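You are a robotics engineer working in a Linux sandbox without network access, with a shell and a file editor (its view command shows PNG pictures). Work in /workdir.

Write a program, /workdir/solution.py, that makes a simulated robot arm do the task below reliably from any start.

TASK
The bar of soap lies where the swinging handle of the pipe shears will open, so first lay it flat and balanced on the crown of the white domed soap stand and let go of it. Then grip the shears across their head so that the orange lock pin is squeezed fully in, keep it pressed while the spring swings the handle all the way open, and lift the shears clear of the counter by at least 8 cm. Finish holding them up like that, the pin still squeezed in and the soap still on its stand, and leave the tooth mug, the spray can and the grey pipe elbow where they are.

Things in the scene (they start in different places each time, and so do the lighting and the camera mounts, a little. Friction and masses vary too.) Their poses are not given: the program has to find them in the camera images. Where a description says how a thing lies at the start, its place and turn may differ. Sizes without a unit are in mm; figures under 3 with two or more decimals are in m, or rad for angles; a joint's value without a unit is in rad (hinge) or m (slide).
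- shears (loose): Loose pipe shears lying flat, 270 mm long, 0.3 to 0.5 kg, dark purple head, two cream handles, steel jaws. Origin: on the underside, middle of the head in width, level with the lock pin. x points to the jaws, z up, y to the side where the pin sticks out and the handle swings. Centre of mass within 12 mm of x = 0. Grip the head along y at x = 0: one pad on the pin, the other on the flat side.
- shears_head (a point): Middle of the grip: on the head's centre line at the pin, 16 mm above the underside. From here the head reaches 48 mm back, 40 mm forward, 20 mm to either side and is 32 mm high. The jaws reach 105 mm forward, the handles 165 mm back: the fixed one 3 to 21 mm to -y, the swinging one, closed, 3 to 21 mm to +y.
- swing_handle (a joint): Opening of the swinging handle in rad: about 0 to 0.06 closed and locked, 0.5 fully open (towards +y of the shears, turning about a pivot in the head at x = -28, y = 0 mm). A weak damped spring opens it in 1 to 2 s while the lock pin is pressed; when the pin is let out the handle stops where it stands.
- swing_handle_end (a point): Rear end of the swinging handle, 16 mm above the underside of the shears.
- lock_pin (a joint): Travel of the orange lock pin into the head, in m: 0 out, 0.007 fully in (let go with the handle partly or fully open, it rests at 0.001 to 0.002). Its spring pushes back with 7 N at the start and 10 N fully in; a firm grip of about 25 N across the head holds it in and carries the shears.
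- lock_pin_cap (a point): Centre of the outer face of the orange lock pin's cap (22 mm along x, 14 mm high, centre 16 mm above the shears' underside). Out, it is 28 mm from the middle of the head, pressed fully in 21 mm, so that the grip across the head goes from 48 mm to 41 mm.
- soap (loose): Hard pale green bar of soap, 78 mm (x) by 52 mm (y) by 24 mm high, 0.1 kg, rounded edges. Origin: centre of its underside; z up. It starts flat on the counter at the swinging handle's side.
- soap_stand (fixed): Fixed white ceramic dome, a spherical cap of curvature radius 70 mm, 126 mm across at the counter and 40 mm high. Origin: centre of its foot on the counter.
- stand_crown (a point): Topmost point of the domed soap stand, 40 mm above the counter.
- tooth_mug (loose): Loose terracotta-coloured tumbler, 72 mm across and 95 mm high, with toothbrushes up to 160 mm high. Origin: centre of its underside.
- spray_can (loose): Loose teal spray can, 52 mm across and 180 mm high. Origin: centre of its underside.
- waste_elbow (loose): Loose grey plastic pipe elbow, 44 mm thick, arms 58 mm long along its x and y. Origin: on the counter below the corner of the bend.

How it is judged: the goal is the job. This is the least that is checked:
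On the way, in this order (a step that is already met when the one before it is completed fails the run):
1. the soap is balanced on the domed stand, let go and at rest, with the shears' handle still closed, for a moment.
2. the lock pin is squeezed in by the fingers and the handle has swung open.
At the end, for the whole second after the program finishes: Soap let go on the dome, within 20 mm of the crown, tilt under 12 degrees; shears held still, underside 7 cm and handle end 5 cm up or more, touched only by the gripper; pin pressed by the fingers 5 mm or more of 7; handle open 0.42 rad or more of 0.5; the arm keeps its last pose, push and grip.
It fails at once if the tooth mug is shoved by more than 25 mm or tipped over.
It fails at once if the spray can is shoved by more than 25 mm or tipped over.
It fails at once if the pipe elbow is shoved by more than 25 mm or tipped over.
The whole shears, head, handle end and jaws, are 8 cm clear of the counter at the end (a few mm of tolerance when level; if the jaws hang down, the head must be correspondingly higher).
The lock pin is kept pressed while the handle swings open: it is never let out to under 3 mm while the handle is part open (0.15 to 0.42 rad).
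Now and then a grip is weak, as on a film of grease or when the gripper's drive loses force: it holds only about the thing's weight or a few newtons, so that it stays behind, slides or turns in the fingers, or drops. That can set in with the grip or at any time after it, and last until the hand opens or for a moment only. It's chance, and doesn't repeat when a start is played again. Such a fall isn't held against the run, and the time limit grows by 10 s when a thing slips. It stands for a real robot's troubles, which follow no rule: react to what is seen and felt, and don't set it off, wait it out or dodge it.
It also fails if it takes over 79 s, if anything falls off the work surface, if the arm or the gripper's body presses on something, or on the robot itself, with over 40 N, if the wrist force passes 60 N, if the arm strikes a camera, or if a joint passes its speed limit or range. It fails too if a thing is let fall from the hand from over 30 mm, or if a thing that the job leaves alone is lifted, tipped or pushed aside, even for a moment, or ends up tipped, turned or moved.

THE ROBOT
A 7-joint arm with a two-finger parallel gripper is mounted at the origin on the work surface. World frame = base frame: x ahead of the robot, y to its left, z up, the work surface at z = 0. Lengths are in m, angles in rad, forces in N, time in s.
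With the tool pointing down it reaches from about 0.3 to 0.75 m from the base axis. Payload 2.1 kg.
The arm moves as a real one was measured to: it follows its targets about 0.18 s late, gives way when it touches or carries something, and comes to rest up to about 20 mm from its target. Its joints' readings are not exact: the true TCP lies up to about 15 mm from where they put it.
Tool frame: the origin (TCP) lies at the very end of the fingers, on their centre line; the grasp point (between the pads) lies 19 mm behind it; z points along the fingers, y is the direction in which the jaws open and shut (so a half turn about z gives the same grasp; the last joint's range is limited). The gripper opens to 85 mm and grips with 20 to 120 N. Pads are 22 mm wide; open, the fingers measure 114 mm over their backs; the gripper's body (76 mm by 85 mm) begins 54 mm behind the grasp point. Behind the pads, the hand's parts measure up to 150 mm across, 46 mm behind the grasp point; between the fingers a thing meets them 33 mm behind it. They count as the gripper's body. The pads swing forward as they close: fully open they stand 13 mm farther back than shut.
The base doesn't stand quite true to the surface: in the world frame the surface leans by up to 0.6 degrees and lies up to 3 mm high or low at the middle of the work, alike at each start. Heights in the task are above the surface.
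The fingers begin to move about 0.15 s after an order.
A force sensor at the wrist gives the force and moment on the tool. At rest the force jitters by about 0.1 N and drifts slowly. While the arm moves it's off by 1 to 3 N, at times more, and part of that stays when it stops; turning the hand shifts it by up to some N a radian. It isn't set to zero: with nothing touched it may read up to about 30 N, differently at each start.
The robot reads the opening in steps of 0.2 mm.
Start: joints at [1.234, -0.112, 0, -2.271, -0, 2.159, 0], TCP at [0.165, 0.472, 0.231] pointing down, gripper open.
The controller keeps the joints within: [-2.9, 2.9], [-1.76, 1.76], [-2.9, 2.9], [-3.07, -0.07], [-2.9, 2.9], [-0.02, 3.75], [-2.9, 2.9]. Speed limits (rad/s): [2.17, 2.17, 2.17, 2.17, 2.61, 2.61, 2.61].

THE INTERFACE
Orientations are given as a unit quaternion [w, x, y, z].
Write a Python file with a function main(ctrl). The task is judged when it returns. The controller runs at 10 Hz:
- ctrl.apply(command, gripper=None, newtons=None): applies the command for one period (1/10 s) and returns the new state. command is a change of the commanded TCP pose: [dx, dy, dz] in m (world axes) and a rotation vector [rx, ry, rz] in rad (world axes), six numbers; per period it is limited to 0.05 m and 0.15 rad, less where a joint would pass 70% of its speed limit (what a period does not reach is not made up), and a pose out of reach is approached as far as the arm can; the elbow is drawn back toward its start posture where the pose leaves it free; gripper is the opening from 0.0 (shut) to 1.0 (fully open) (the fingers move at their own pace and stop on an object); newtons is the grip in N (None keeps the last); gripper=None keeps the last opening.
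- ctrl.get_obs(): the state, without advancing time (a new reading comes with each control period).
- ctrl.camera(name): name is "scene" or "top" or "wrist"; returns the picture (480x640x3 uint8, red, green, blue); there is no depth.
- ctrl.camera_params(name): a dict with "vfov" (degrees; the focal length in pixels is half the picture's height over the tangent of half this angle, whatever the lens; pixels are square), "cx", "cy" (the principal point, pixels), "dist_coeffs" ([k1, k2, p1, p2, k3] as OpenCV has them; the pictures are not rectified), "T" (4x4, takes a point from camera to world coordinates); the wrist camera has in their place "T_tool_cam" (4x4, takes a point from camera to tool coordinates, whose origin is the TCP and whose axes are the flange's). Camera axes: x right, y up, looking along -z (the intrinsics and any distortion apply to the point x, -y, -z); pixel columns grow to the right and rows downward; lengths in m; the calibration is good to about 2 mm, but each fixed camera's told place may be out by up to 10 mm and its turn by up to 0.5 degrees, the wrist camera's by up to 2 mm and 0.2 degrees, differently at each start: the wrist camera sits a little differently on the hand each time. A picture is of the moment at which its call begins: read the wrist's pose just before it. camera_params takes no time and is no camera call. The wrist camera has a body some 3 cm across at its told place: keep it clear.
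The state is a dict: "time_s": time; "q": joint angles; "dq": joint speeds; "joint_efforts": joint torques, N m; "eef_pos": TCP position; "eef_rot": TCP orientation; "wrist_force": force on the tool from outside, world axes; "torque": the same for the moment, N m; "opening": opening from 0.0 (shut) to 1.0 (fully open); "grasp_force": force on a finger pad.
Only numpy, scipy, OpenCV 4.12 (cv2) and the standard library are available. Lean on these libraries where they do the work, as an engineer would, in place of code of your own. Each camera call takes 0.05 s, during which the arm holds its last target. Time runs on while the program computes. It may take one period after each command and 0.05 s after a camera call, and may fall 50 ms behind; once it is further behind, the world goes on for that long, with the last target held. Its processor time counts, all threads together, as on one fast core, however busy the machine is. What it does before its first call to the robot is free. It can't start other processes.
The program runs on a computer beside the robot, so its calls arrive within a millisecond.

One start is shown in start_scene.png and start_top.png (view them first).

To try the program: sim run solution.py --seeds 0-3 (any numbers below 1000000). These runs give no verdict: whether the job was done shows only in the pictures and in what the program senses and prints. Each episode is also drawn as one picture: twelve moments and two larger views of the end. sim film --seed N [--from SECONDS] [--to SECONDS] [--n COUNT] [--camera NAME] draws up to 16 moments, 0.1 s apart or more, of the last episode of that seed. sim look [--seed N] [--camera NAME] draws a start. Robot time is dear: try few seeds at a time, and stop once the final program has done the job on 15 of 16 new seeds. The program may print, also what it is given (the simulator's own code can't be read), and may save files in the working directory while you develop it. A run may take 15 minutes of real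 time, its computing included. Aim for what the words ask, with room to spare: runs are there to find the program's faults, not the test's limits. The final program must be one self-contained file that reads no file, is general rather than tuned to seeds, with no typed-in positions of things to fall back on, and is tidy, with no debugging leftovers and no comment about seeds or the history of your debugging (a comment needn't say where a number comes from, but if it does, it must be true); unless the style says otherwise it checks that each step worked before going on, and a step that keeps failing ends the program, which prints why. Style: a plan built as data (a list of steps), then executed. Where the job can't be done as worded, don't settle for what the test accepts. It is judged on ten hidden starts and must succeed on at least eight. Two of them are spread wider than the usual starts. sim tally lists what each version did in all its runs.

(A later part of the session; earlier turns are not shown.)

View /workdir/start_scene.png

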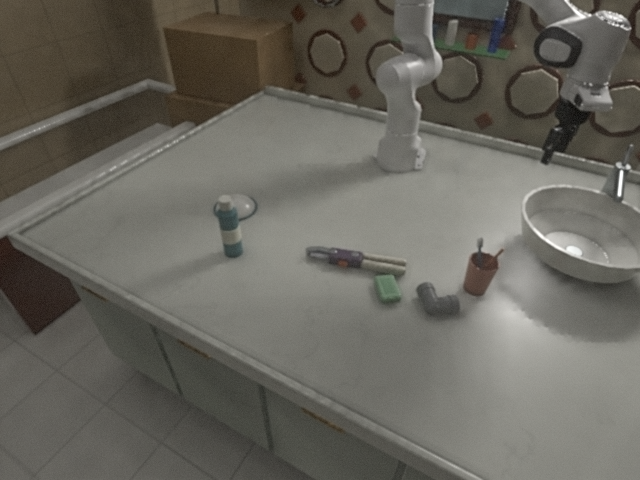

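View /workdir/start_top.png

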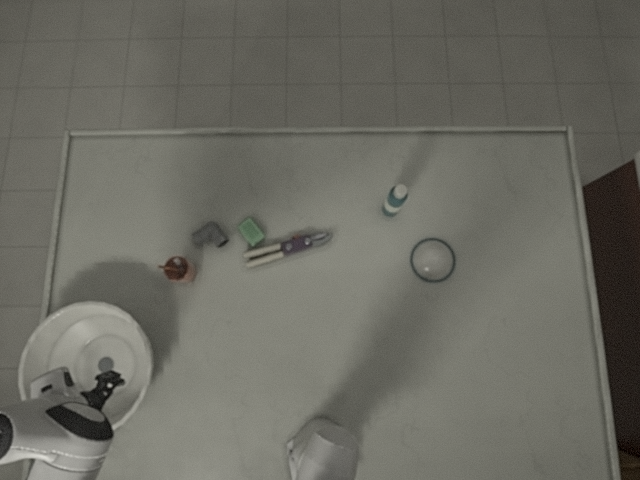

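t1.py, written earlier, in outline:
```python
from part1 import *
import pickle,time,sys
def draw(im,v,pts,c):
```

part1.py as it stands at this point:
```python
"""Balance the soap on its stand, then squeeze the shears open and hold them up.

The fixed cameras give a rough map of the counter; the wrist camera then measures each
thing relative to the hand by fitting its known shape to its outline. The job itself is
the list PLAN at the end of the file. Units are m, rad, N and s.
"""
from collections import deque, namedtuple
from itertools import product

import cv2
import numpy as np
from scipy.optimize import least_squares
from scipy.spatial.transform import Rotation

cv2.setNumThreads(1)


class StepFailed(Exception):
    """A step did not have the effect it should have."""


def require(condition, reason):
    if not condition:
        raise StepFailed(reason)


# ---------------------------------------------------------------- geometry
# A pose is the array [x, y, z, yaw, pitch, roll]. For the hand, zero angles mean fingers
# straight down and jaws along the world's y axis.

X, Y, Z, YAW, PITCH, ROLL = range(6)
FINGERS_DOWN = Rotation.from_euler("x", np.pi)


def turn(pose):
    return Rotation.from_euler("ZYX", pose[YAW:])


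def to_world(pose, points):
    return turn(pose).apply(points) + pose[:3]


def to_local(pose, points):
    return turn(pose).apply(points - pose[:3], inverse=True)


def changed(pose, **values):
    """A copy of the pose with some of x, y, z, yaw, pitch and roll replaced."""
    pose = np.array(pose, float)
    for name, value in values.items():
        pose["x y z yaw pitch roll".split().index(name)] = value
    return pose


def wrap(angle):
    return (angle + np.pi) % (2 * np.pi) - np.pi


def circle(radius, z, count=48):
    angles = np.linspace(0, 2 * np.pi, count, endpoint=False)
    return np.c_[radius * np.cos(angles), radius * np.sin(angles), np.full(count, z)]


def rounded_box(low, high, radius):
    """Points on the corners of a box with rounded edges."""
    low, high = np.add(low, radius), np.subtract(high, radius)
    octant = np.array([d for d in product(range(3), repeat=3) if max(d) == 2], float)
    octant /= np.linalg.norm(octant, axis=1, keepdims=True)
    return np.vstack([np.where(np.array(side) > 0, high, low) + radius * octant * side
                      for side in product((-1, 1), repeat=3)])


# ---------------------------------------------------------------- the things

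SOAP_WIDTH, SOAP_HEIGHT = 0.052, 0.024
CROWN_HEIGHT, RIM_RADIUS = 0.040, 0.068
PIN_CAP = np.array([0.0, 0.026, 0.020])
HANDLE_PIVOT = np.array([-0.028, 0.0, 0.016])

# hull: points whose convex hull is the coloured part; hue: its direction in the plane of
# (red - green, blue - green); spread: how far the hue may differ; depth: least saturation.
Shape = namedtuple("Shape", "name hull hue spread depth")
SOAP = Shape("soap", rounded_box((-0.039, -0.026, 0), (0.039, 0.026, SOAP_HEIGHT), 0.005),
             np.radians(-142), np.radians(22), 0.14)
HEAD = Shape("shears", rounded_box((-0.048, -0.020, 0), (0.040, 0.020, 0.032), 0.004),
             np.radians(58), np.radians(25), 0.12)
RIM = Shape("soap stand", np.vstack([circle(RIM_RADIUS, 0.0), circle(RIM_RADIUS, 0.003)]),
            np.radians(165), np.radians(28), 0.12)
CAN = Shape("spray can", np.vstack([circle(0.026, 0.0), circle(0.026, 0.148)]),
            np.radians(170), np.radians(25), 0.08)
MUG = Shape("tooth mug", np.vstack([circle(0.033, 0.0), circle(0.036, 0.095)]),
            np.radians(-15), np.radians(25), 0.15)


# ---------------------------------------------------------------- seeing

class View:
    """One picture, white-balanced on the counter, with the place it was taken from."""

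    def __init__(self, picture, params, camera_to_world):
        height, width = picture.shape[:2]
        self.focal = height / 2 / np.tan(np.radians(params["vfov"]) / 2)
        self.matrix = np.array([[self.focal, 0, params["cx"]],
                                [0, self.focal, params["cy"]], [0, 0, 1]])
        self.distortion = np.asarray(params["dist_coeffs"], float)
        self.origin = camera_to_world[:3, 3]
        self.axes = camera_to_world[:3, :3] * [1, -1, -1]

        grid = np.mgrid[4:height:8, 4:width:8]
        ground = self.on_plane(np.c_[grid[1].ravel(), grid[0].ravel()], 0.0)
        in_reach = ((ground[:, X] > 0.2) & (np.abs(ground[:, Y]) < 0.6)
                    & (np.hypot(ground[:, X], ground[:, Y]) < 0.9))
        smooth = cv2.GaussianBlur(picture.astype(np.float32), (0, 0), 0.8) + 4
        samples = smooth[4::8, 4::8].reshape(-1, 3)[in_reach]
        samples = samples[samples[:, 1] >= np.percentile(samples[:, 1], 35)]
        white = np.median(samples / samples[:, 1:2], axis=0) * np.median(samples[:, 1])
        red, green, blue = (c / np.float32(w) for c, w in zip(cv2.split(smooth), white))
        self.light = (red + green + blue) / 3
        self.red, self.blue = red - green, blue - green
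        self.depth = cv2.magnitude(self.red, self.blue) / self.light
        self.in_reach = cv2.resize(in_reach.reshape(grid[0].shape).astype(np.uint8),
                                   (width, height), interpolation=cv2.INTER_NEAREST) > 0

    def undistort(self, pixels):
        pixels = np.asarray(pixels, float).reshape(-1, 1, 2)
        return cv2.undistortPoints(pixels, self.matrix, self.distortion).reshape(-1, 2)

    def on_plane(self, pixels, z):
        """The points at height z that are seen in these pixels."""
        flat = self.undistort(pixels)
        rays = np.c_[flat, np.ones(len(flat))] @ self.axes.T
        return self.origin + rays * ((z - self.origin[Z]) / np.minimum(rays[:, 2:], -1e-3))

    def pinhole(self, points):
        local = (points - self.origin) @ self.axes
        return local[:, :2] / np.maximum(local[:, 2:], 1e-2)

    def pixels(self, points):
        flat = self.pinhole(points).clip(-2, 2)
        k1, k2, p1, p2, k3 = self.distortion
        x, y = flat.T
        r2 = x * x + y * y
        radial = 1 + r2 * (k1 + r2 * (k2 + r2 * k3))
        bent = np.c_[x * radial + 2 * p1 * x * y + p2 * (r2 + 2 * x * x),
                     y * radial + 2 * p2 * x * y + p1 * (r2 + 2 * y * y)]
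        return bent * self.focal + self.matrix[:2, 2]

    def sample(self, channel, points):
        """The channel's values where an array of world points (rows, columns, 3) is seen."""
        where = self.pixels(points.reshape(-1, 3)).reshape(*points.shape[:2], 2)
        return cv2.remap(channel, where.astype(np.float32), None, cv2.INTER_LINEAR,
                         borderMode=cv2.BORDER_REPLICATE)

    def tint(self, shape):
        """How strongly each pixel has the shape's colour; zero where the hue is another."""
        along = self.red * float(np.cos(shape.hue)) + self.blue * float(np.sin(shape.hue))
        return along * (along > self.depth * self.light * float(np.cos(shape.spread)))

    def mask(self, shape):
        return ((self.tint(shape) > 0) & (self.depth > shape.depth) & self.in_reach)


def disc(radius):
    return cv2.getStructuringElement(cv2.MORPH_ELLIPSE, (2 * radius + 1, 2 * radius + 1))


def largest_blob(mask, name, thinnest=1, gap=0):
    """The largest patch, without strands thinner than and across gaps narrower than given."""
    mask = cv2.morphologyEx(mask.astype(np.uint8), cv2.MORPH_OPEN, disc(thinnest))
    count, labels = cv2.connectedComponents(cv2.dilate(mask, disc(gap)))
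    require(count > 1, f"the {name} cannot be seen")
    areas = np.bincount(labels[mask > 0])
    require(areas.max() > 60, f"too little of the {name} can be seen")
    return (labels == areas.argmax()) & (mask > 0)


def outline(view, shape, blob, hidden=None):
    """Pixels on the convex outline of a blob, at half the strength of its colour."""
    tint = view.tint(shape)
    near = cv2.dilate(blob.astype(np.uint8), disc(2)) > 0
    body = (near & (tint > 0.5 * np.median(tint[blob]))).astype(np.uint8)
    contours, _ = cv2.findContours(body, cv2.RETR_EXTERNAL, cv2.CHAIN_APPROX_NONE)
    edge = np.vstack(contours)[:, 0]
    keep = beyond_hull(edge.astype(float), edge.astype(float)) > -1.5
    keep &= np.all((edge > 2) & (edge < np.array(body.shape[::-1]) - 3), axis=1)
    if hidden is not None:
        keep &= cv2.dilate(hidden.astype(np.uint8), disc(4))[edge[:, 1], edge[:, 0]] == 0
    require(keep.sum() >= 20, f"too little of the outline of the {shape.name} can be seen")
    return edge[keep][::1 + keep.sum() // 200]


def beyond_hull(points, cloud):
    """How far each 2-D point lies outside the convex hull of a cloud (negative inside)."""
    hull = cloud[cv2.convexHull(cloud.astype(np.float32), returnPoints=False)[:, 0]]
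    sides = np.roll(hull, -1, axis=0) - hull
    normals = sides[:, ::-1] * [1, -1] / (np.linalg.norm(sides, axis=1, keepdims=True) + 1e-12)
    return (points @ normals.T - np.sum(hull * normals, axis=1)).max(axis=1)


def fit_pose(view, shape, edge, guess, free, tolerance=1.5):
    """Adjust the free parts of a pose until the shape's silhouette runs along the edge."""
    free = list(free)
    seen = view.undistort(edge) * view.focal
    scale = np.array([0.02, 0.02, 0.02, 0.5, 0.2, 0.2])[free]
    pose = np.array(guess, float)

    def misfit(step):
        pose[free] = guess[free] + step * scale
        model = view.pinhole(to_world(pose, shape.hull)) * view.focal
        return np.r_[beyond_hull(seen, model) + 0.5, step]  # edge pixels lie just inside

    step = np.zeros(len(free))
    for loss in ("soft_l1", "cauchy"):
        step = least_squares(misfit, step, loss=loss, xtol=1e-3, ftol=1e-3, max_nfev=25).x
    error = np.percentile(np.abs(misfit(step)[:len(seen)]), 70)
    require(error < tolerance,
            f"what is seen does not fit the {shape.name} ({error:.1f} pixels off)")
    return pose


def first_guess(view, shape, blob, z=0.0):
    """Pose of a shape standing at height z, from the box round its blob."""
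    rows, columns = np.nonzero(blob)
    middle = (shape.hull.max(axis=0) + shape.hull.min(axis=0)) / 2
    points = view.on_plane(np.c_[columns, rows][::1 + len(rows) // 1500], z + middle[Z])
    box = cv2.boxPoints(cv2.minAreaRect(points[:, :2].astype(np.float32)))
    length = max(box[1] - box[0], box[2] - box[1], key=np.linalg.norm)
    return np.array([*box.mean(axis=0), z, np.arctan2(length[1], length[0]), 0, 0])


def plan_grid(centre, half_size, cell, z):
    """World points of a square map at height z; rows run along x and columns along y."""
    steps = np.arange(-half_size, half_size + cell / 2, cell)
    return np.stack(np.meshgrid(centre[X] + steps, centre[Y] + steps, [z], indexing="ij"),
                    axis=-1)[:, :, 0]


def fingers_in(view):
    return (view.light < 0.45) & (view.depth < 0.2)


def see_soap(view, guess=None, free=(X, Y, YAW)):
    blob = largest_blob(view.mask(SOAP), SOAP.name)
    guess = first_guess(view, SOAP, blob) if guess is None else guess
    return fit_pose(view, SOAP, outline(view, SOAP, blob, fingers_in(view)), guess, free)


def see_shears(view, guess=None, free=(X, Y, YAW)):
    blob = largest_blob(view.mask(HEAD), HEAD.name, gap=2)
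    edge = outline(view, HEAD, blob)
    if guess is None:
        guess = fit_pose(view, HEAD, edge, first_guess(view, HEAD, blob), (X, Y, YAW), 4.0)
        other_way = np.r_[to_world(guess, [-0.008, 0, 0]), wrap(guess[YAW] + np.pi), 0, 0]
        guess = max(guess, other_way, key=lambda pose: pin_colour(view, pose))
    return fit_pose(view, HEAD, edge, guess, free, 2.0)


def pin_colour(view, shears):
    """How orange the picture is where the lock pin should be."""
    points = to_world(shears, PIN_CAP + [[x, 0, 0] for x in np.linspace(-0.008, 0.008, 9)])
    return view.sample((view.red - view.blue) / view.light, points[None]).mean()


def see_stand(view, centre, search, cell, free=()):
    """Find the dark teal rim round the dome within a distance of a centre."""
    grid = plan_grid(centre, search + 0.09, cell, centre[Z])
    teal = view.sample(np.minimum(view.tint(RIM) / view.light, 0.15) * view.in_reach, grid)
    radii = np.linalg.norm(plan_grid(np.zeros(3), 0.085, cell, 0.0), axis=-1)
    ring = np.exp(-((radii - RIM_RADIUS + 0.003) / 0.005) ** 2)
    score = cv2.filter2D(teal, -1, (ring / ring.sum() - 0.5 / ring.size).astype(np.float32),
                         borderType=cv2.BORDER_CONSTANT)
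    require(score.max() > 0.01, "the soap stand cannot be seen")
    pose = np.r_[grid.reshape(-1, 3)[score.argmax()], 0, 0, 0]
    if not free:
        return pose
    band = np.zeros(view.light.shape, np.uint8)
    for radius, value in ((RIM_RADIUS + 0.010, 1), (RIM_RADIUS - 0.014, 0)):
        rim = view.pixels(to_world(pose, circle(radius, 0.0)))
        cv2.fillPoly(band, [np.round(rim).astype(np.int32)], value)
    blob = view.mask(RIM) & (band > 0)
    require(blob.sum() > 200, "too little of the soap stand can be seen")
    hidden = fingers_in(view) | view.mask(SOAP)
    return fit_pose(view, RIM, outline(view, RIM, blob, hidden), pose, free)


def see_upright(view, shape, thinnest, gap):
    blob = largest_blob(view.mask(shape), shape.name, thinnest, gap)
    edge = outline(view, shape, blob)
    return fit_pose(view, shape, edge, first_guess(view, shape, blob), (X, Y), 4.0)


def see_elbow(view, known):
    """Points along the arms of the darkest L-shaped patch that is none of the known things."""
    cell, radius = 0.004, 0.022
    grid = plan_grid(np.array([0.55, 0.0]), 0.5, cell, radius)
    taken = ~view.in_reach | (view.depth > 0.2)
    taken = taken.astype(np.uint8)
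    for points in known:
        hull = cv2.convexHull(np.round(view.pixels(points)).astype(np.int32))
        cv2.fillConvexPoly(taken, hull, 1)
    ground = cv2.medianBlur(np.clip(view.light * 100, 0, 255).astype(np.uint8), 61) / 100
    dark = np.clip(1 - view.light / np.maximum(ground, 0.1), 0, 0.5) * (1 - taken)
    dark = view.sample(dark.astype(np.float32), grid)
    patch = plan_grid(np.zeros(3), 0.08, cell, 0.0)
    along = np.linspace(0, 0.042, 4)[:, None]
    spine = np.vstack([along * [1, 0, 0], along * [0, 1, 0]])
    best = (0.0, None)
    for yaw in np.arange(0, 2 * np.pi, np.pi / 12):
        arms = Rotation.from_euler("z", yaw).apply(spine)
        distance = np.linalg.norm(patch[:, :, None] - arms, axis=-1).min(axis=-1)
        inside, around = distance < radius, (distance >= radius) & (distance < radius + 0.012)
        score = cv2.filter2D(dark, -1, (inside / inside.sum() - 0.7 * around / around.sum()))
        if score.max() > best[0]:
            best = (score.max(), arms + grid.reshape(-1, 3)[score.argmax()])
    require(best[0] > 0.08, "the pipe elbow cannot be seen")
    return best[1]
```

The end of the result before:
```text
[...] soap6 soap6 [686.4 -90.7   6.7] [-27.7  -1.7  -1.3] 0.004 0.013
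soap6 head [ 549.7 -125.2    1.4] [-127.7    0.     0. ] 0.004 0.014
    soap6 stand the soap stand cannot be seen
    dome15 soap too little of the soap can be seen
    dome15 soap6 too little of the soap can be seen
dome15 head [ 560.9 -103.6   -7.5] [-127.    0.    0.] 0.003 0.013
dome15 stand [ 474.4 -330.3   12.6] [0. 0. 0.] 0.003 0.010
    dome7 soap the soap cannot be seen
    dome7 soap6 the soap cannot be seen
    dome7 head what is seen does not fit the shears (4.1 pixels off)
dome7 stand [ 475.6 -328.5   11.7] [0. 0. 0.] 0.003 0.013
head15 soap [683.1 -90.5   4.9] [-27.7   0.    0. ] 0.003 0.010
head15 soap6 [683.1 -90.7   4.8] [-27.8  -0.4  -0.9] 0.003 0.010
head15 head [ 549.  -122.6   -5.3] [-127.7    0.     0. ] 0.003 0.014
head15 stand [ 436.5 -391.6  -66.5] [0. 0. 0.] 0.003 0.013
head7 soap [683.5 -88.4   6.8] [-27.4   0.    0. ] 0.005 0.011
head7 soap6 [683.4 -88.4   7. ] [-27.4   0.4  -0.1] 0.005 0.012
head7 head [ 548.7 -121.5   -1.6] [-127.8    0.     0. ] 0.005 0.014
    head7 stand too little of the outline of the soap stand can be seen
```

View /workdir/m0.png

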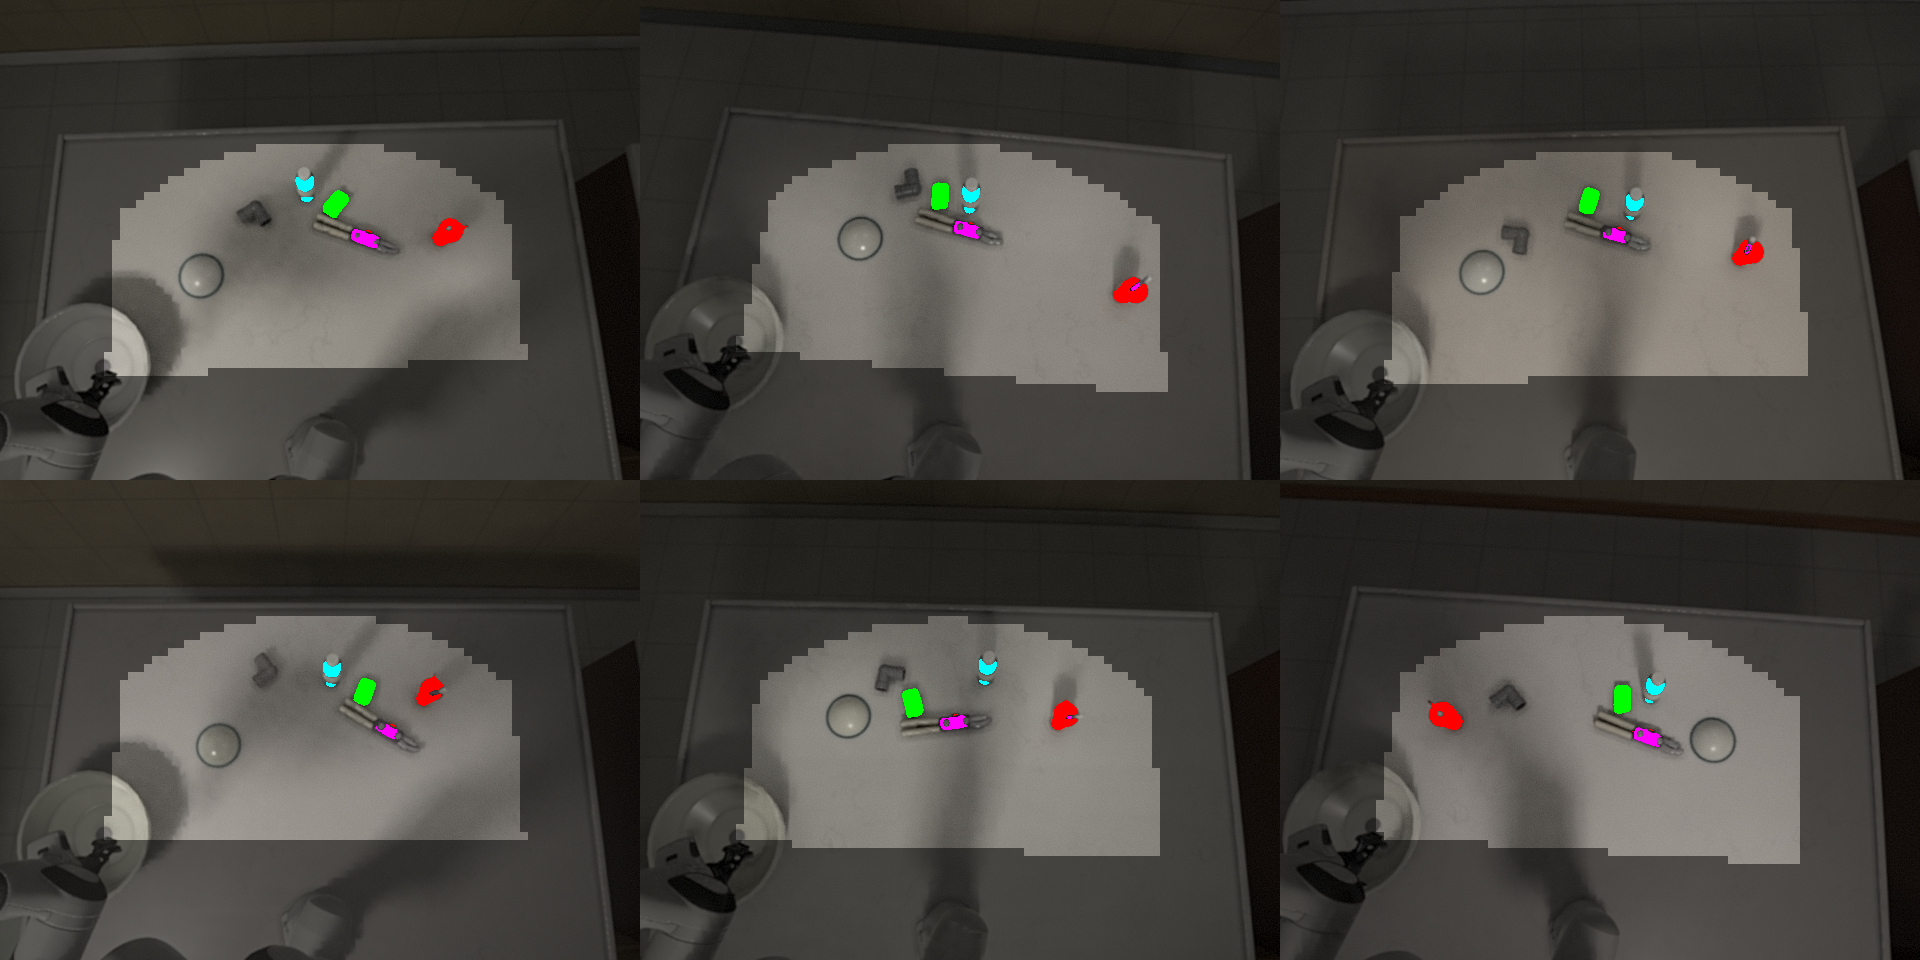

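```bash
cd /workdir; python3 - <<'E'
s=open('part1.py').read()
s=s.replace("""    body = (near & (tint > 0.5 * np.median(tint[blob]))).astype(np.uint8)
""","""    halfway = np.median(tint[blob]) / (np.median(view.light[blob]) + 0.9)
    body = (near & (tint > halfway * view.light)).astype(np.uint8)
""").replace("at half the strength of its colour","halfway between its colour and the counter's")
s=s.replace("RIM_RADIUS = 0.040, 0.068","RIM_RADIUS = 0.040, 0.070")
s=s.replace("""    ground = cv2.medianBlur(np.clip(view.light * 100, 0, 255).astype(np.uint8), 61) / 100
    dark = np.clip(1 - view.light / np.maximum(ground, 0.1), 0, 0.5) * (1 - taken)
    dark = view.sample(dark.astype(np.float32), grid)
""","""    ground = cv2.morphologyEx(view.light, cv2.MORPH_CLOSE, np.ones((31, 31), np.uint8))
    dark = view.sample(np.minimum(1 - view.light / ground, 0.5), grid)
    free = view.sample(1 - taken.astype(np.float32), grid)
""").replace("""        score = cv2.filter2D(dark, -1, (inside / inside.sum() - 0.7 * around / around.sum()))
""","""        score = (cv2.filter2D(dark * free, -1, inside / inside.sum())
                 - cv2.filter2D(dark, -1, 0.7 * around / around.sum()))
""").replace("    require(best[0] > 0.08","    global SC;SC=best[0]\n    require(best[0] > 0.08")
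open('part1.py','w').write(s)
E
python3 t1.py | grep -v "^ "
cat > t2.py <<'E'
from t1 import *
import part1
p=pickle.load(open('d/s61.pkl','rb'))['top'][0];ims=[]
for s in range(72):
    pic=cv2.imread(f'looks/top_{s}.png')[...,::-1];print(s,end=' ')
    try: ims.append(cv2.resize(survey(pic,p)[240:660,260:1060],(480,252),interpolation=cv2.INTER_AREA));print('    SC',part1.SC)
    except StepFailed as e: print('FAIL',e);ims.append(np.zeros((252,480,3),np.uint8))
for k in range(2): cv2.imwrite(f'm{k}.png',np.vstack([np.hstack(ims[i:i+4]) for i in range(36*k,36*k+36,4)]))
E
python3 t2.py > t2.txt; grep FAIL t2.txt; grep SC t2.txt | sort -k2 -n | head -5;  grep -o "pin [-0-9. ]*" t2.txt | sort | head -4
```

View /workdir/m.png

View /workdir/m0.png

View /workdir/m1.png

```text
5 0.58s soap [684.9 -73. ] sh [ 566.4 -159.1] -112 pin 0.16 -0.01 can/soap [-34.3  92.5] can/sh [-222.6   78.7] mug/soap [ 127.7 -314.2] elb/sh [-310.8  -47. ]
7 0.57s soap [713.4  86.3] sh [609.8 -13.6] -102 pin 0.14 -0.01 can/soap [-22.3 -92.6] can/sh [-23.5  82.4] mug/soap [-265.5 -552.8] elb/sh [-200.5   73.4]
19 0.57s soap [722.5  23. ] sh [608.  -61.2] -109 pin 0.16 0.00 can/soap [  31. -134.] can/sh [ 15.3 117. ] mug/soap [ -43.8 -485.2] elb/sh [-277.6  -82.1]
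25 0.56s soap [ 642.7 -143.7] sh [ 526.7 -203.9] -129 pin 0.09 -0.02 can/soap [ 32.2 120. ] can/sh [-244.1   43.5] mug/soap [  52.1 -178.1] elb/sh [-382.8  -81.7]
53 0.57s soap [623.5 126.2] sh [563.   -7.1] -79 pin 0.13 -0.00 can/soap [  54.  -247.3] can/sh [122.7 161.2] mug/soap [-163.2 -411.2] elb/sh [-198.1  146.9]
61 0.58s soap [640. -71.] sh [ 526.7 -155.8] -107 pin 0.13 -0.01 can/soap [ 44.6 -94.9] can/sh [-37.7 155.4] mug/soap [-88.  497.4] elb/sh [-395.8  -39.6]
65 0.57s soap [671.5 -73.7] sh [ 574.6 -158. ] -102 pin 0.12 -0.02 can/soap [ 27.8 101.5] can/sh [-189.8  136.2] mug/soap [  49.7 -374.4] elb/sh [-379.   -51.8]
70 0.55s soap [547.8 102.1] sh [523.  -16.4] -61 pin 0.11 -0.01 can/soap [ 132.  -295.7] can/sh [231.6  92. ] mug/soap [-16.9 105.7] elb/sh [-44.6 260.5]
soap25 soap [684.3 -93.3   9.3] [-27.9   0.    0. ] 0.006 0.009
soap25 soap6 [684.2 -94.1   9.1] [-27.9  -1.1  -2.4] 0.006 0.013
soap25 head [ 553.  -124.6   -2.1] [-128.1    0.     0. ] 0.006 0.015
soap25 stand [ 476.8 -338.8    6. ] [0. 0. 0.] 0.006 0.013
soap13 soap [685.7 -91.3   7.2] [-27.7   0.    0. ] 0.005 0.012
soap13 soap6 [685.8 -92.1   6.6] [-27.7  -2.   -2.2] 0.005 0.012
soap13 head [ 552.5 -123.4   -0.9] [-127.7    0.     0. ] 0.005 0.013
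soap6 soap [686.1 -89.6   8. ] [-27.6   0.    0. ] 0.006 0.013
soap6 soap6 [686.4 -90.1   7.3] [-27.6  -2.   -0.8] 0.006 0.014
soap6 head [ 551.6 -123.2    3.1] [-127.7    0.     0. ] 0.006 0.016
dome15 head [ 558.  -107.9   -1.1] [-127.1    0.     0. ] 0.003 0.014
dome15 stand [ 476.3 -331.9    4.2] [0. 0. 0.] 0.003 0.012
dome7 head [543.7 -94.1  -8.6] [126.7   0.    0. ] 0.006 0.024
dome7 stand [ 477.5 -330.1    5.9] [0. 0. 0.] 0.006 0.013
head15 soap [682.3 -89.7   7.7] [-27.6   0.    0. ] 0.003 0.009
head15 soap6 [682.6 -89.9   7.2] [-27.6  -2.   -0.2] 0.003 0.012
head15 head [ 550.8 -120.9   -0.5] [-127.7    0.     0. ] 0.003 0.016
head15 stand [ 423.8 -412.6  -91.4] [0. 0. 0.] 0.003 0.016
head7 soap [683.  -88.1   7.9] [-27.4   0.    0. ] 0.005 0.012
head7 soap6 [683.1 -88.2   7.6] [-27.4  -0.8  -0.4] 0.005 0.012
head7 head [ 550.4 -119.8    1.4] [-127.6    0.     0. ] 0.005 0.014
6 FAIL what is seen does not fit the shears (2.3 pixels off)
13 FAIL what is seen does not fit the shears (3.1 pixels off)
20 FAIL what is seen does not fit the tooth mug (4.5 pixels off)
21 FAIL what is seen does not fit the shears (2.2 pixels off)
25 FAIL what is seen does not fit the shears (2.5 pixels off)
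34 FAIL what is seen does not fit the shears (2.4 pixels off)
36 FAIL what is seen does not fit the shears (2.3 pixels off)
42 FAIL what is seen does not fit the shears (2.5 pixels off)
49 FAIL what is seen does not fit the shears (2.9 pixels off)
54 FAIL what is seen does not fit the shears (3.4 pixels off)
63 FAIL what is seen does not fit the shears (2.0 pixels off)
68 FAIL what is seen does not fit the shears (2.0 pixels off)
69 FAIL what is seen does not fit the shears (3.5 pixels off)
71 FAIL the shears cannot be seen
    SC 0.19476837
    SC 0.20338795
    SC 0.21245418
    SC 0.2195138
    SC 0.22034529
pin -0.00 -0.01 
pin 0.00 -0.01 
pin 0.01 -0.00 
pin 0.01 -0.01
```

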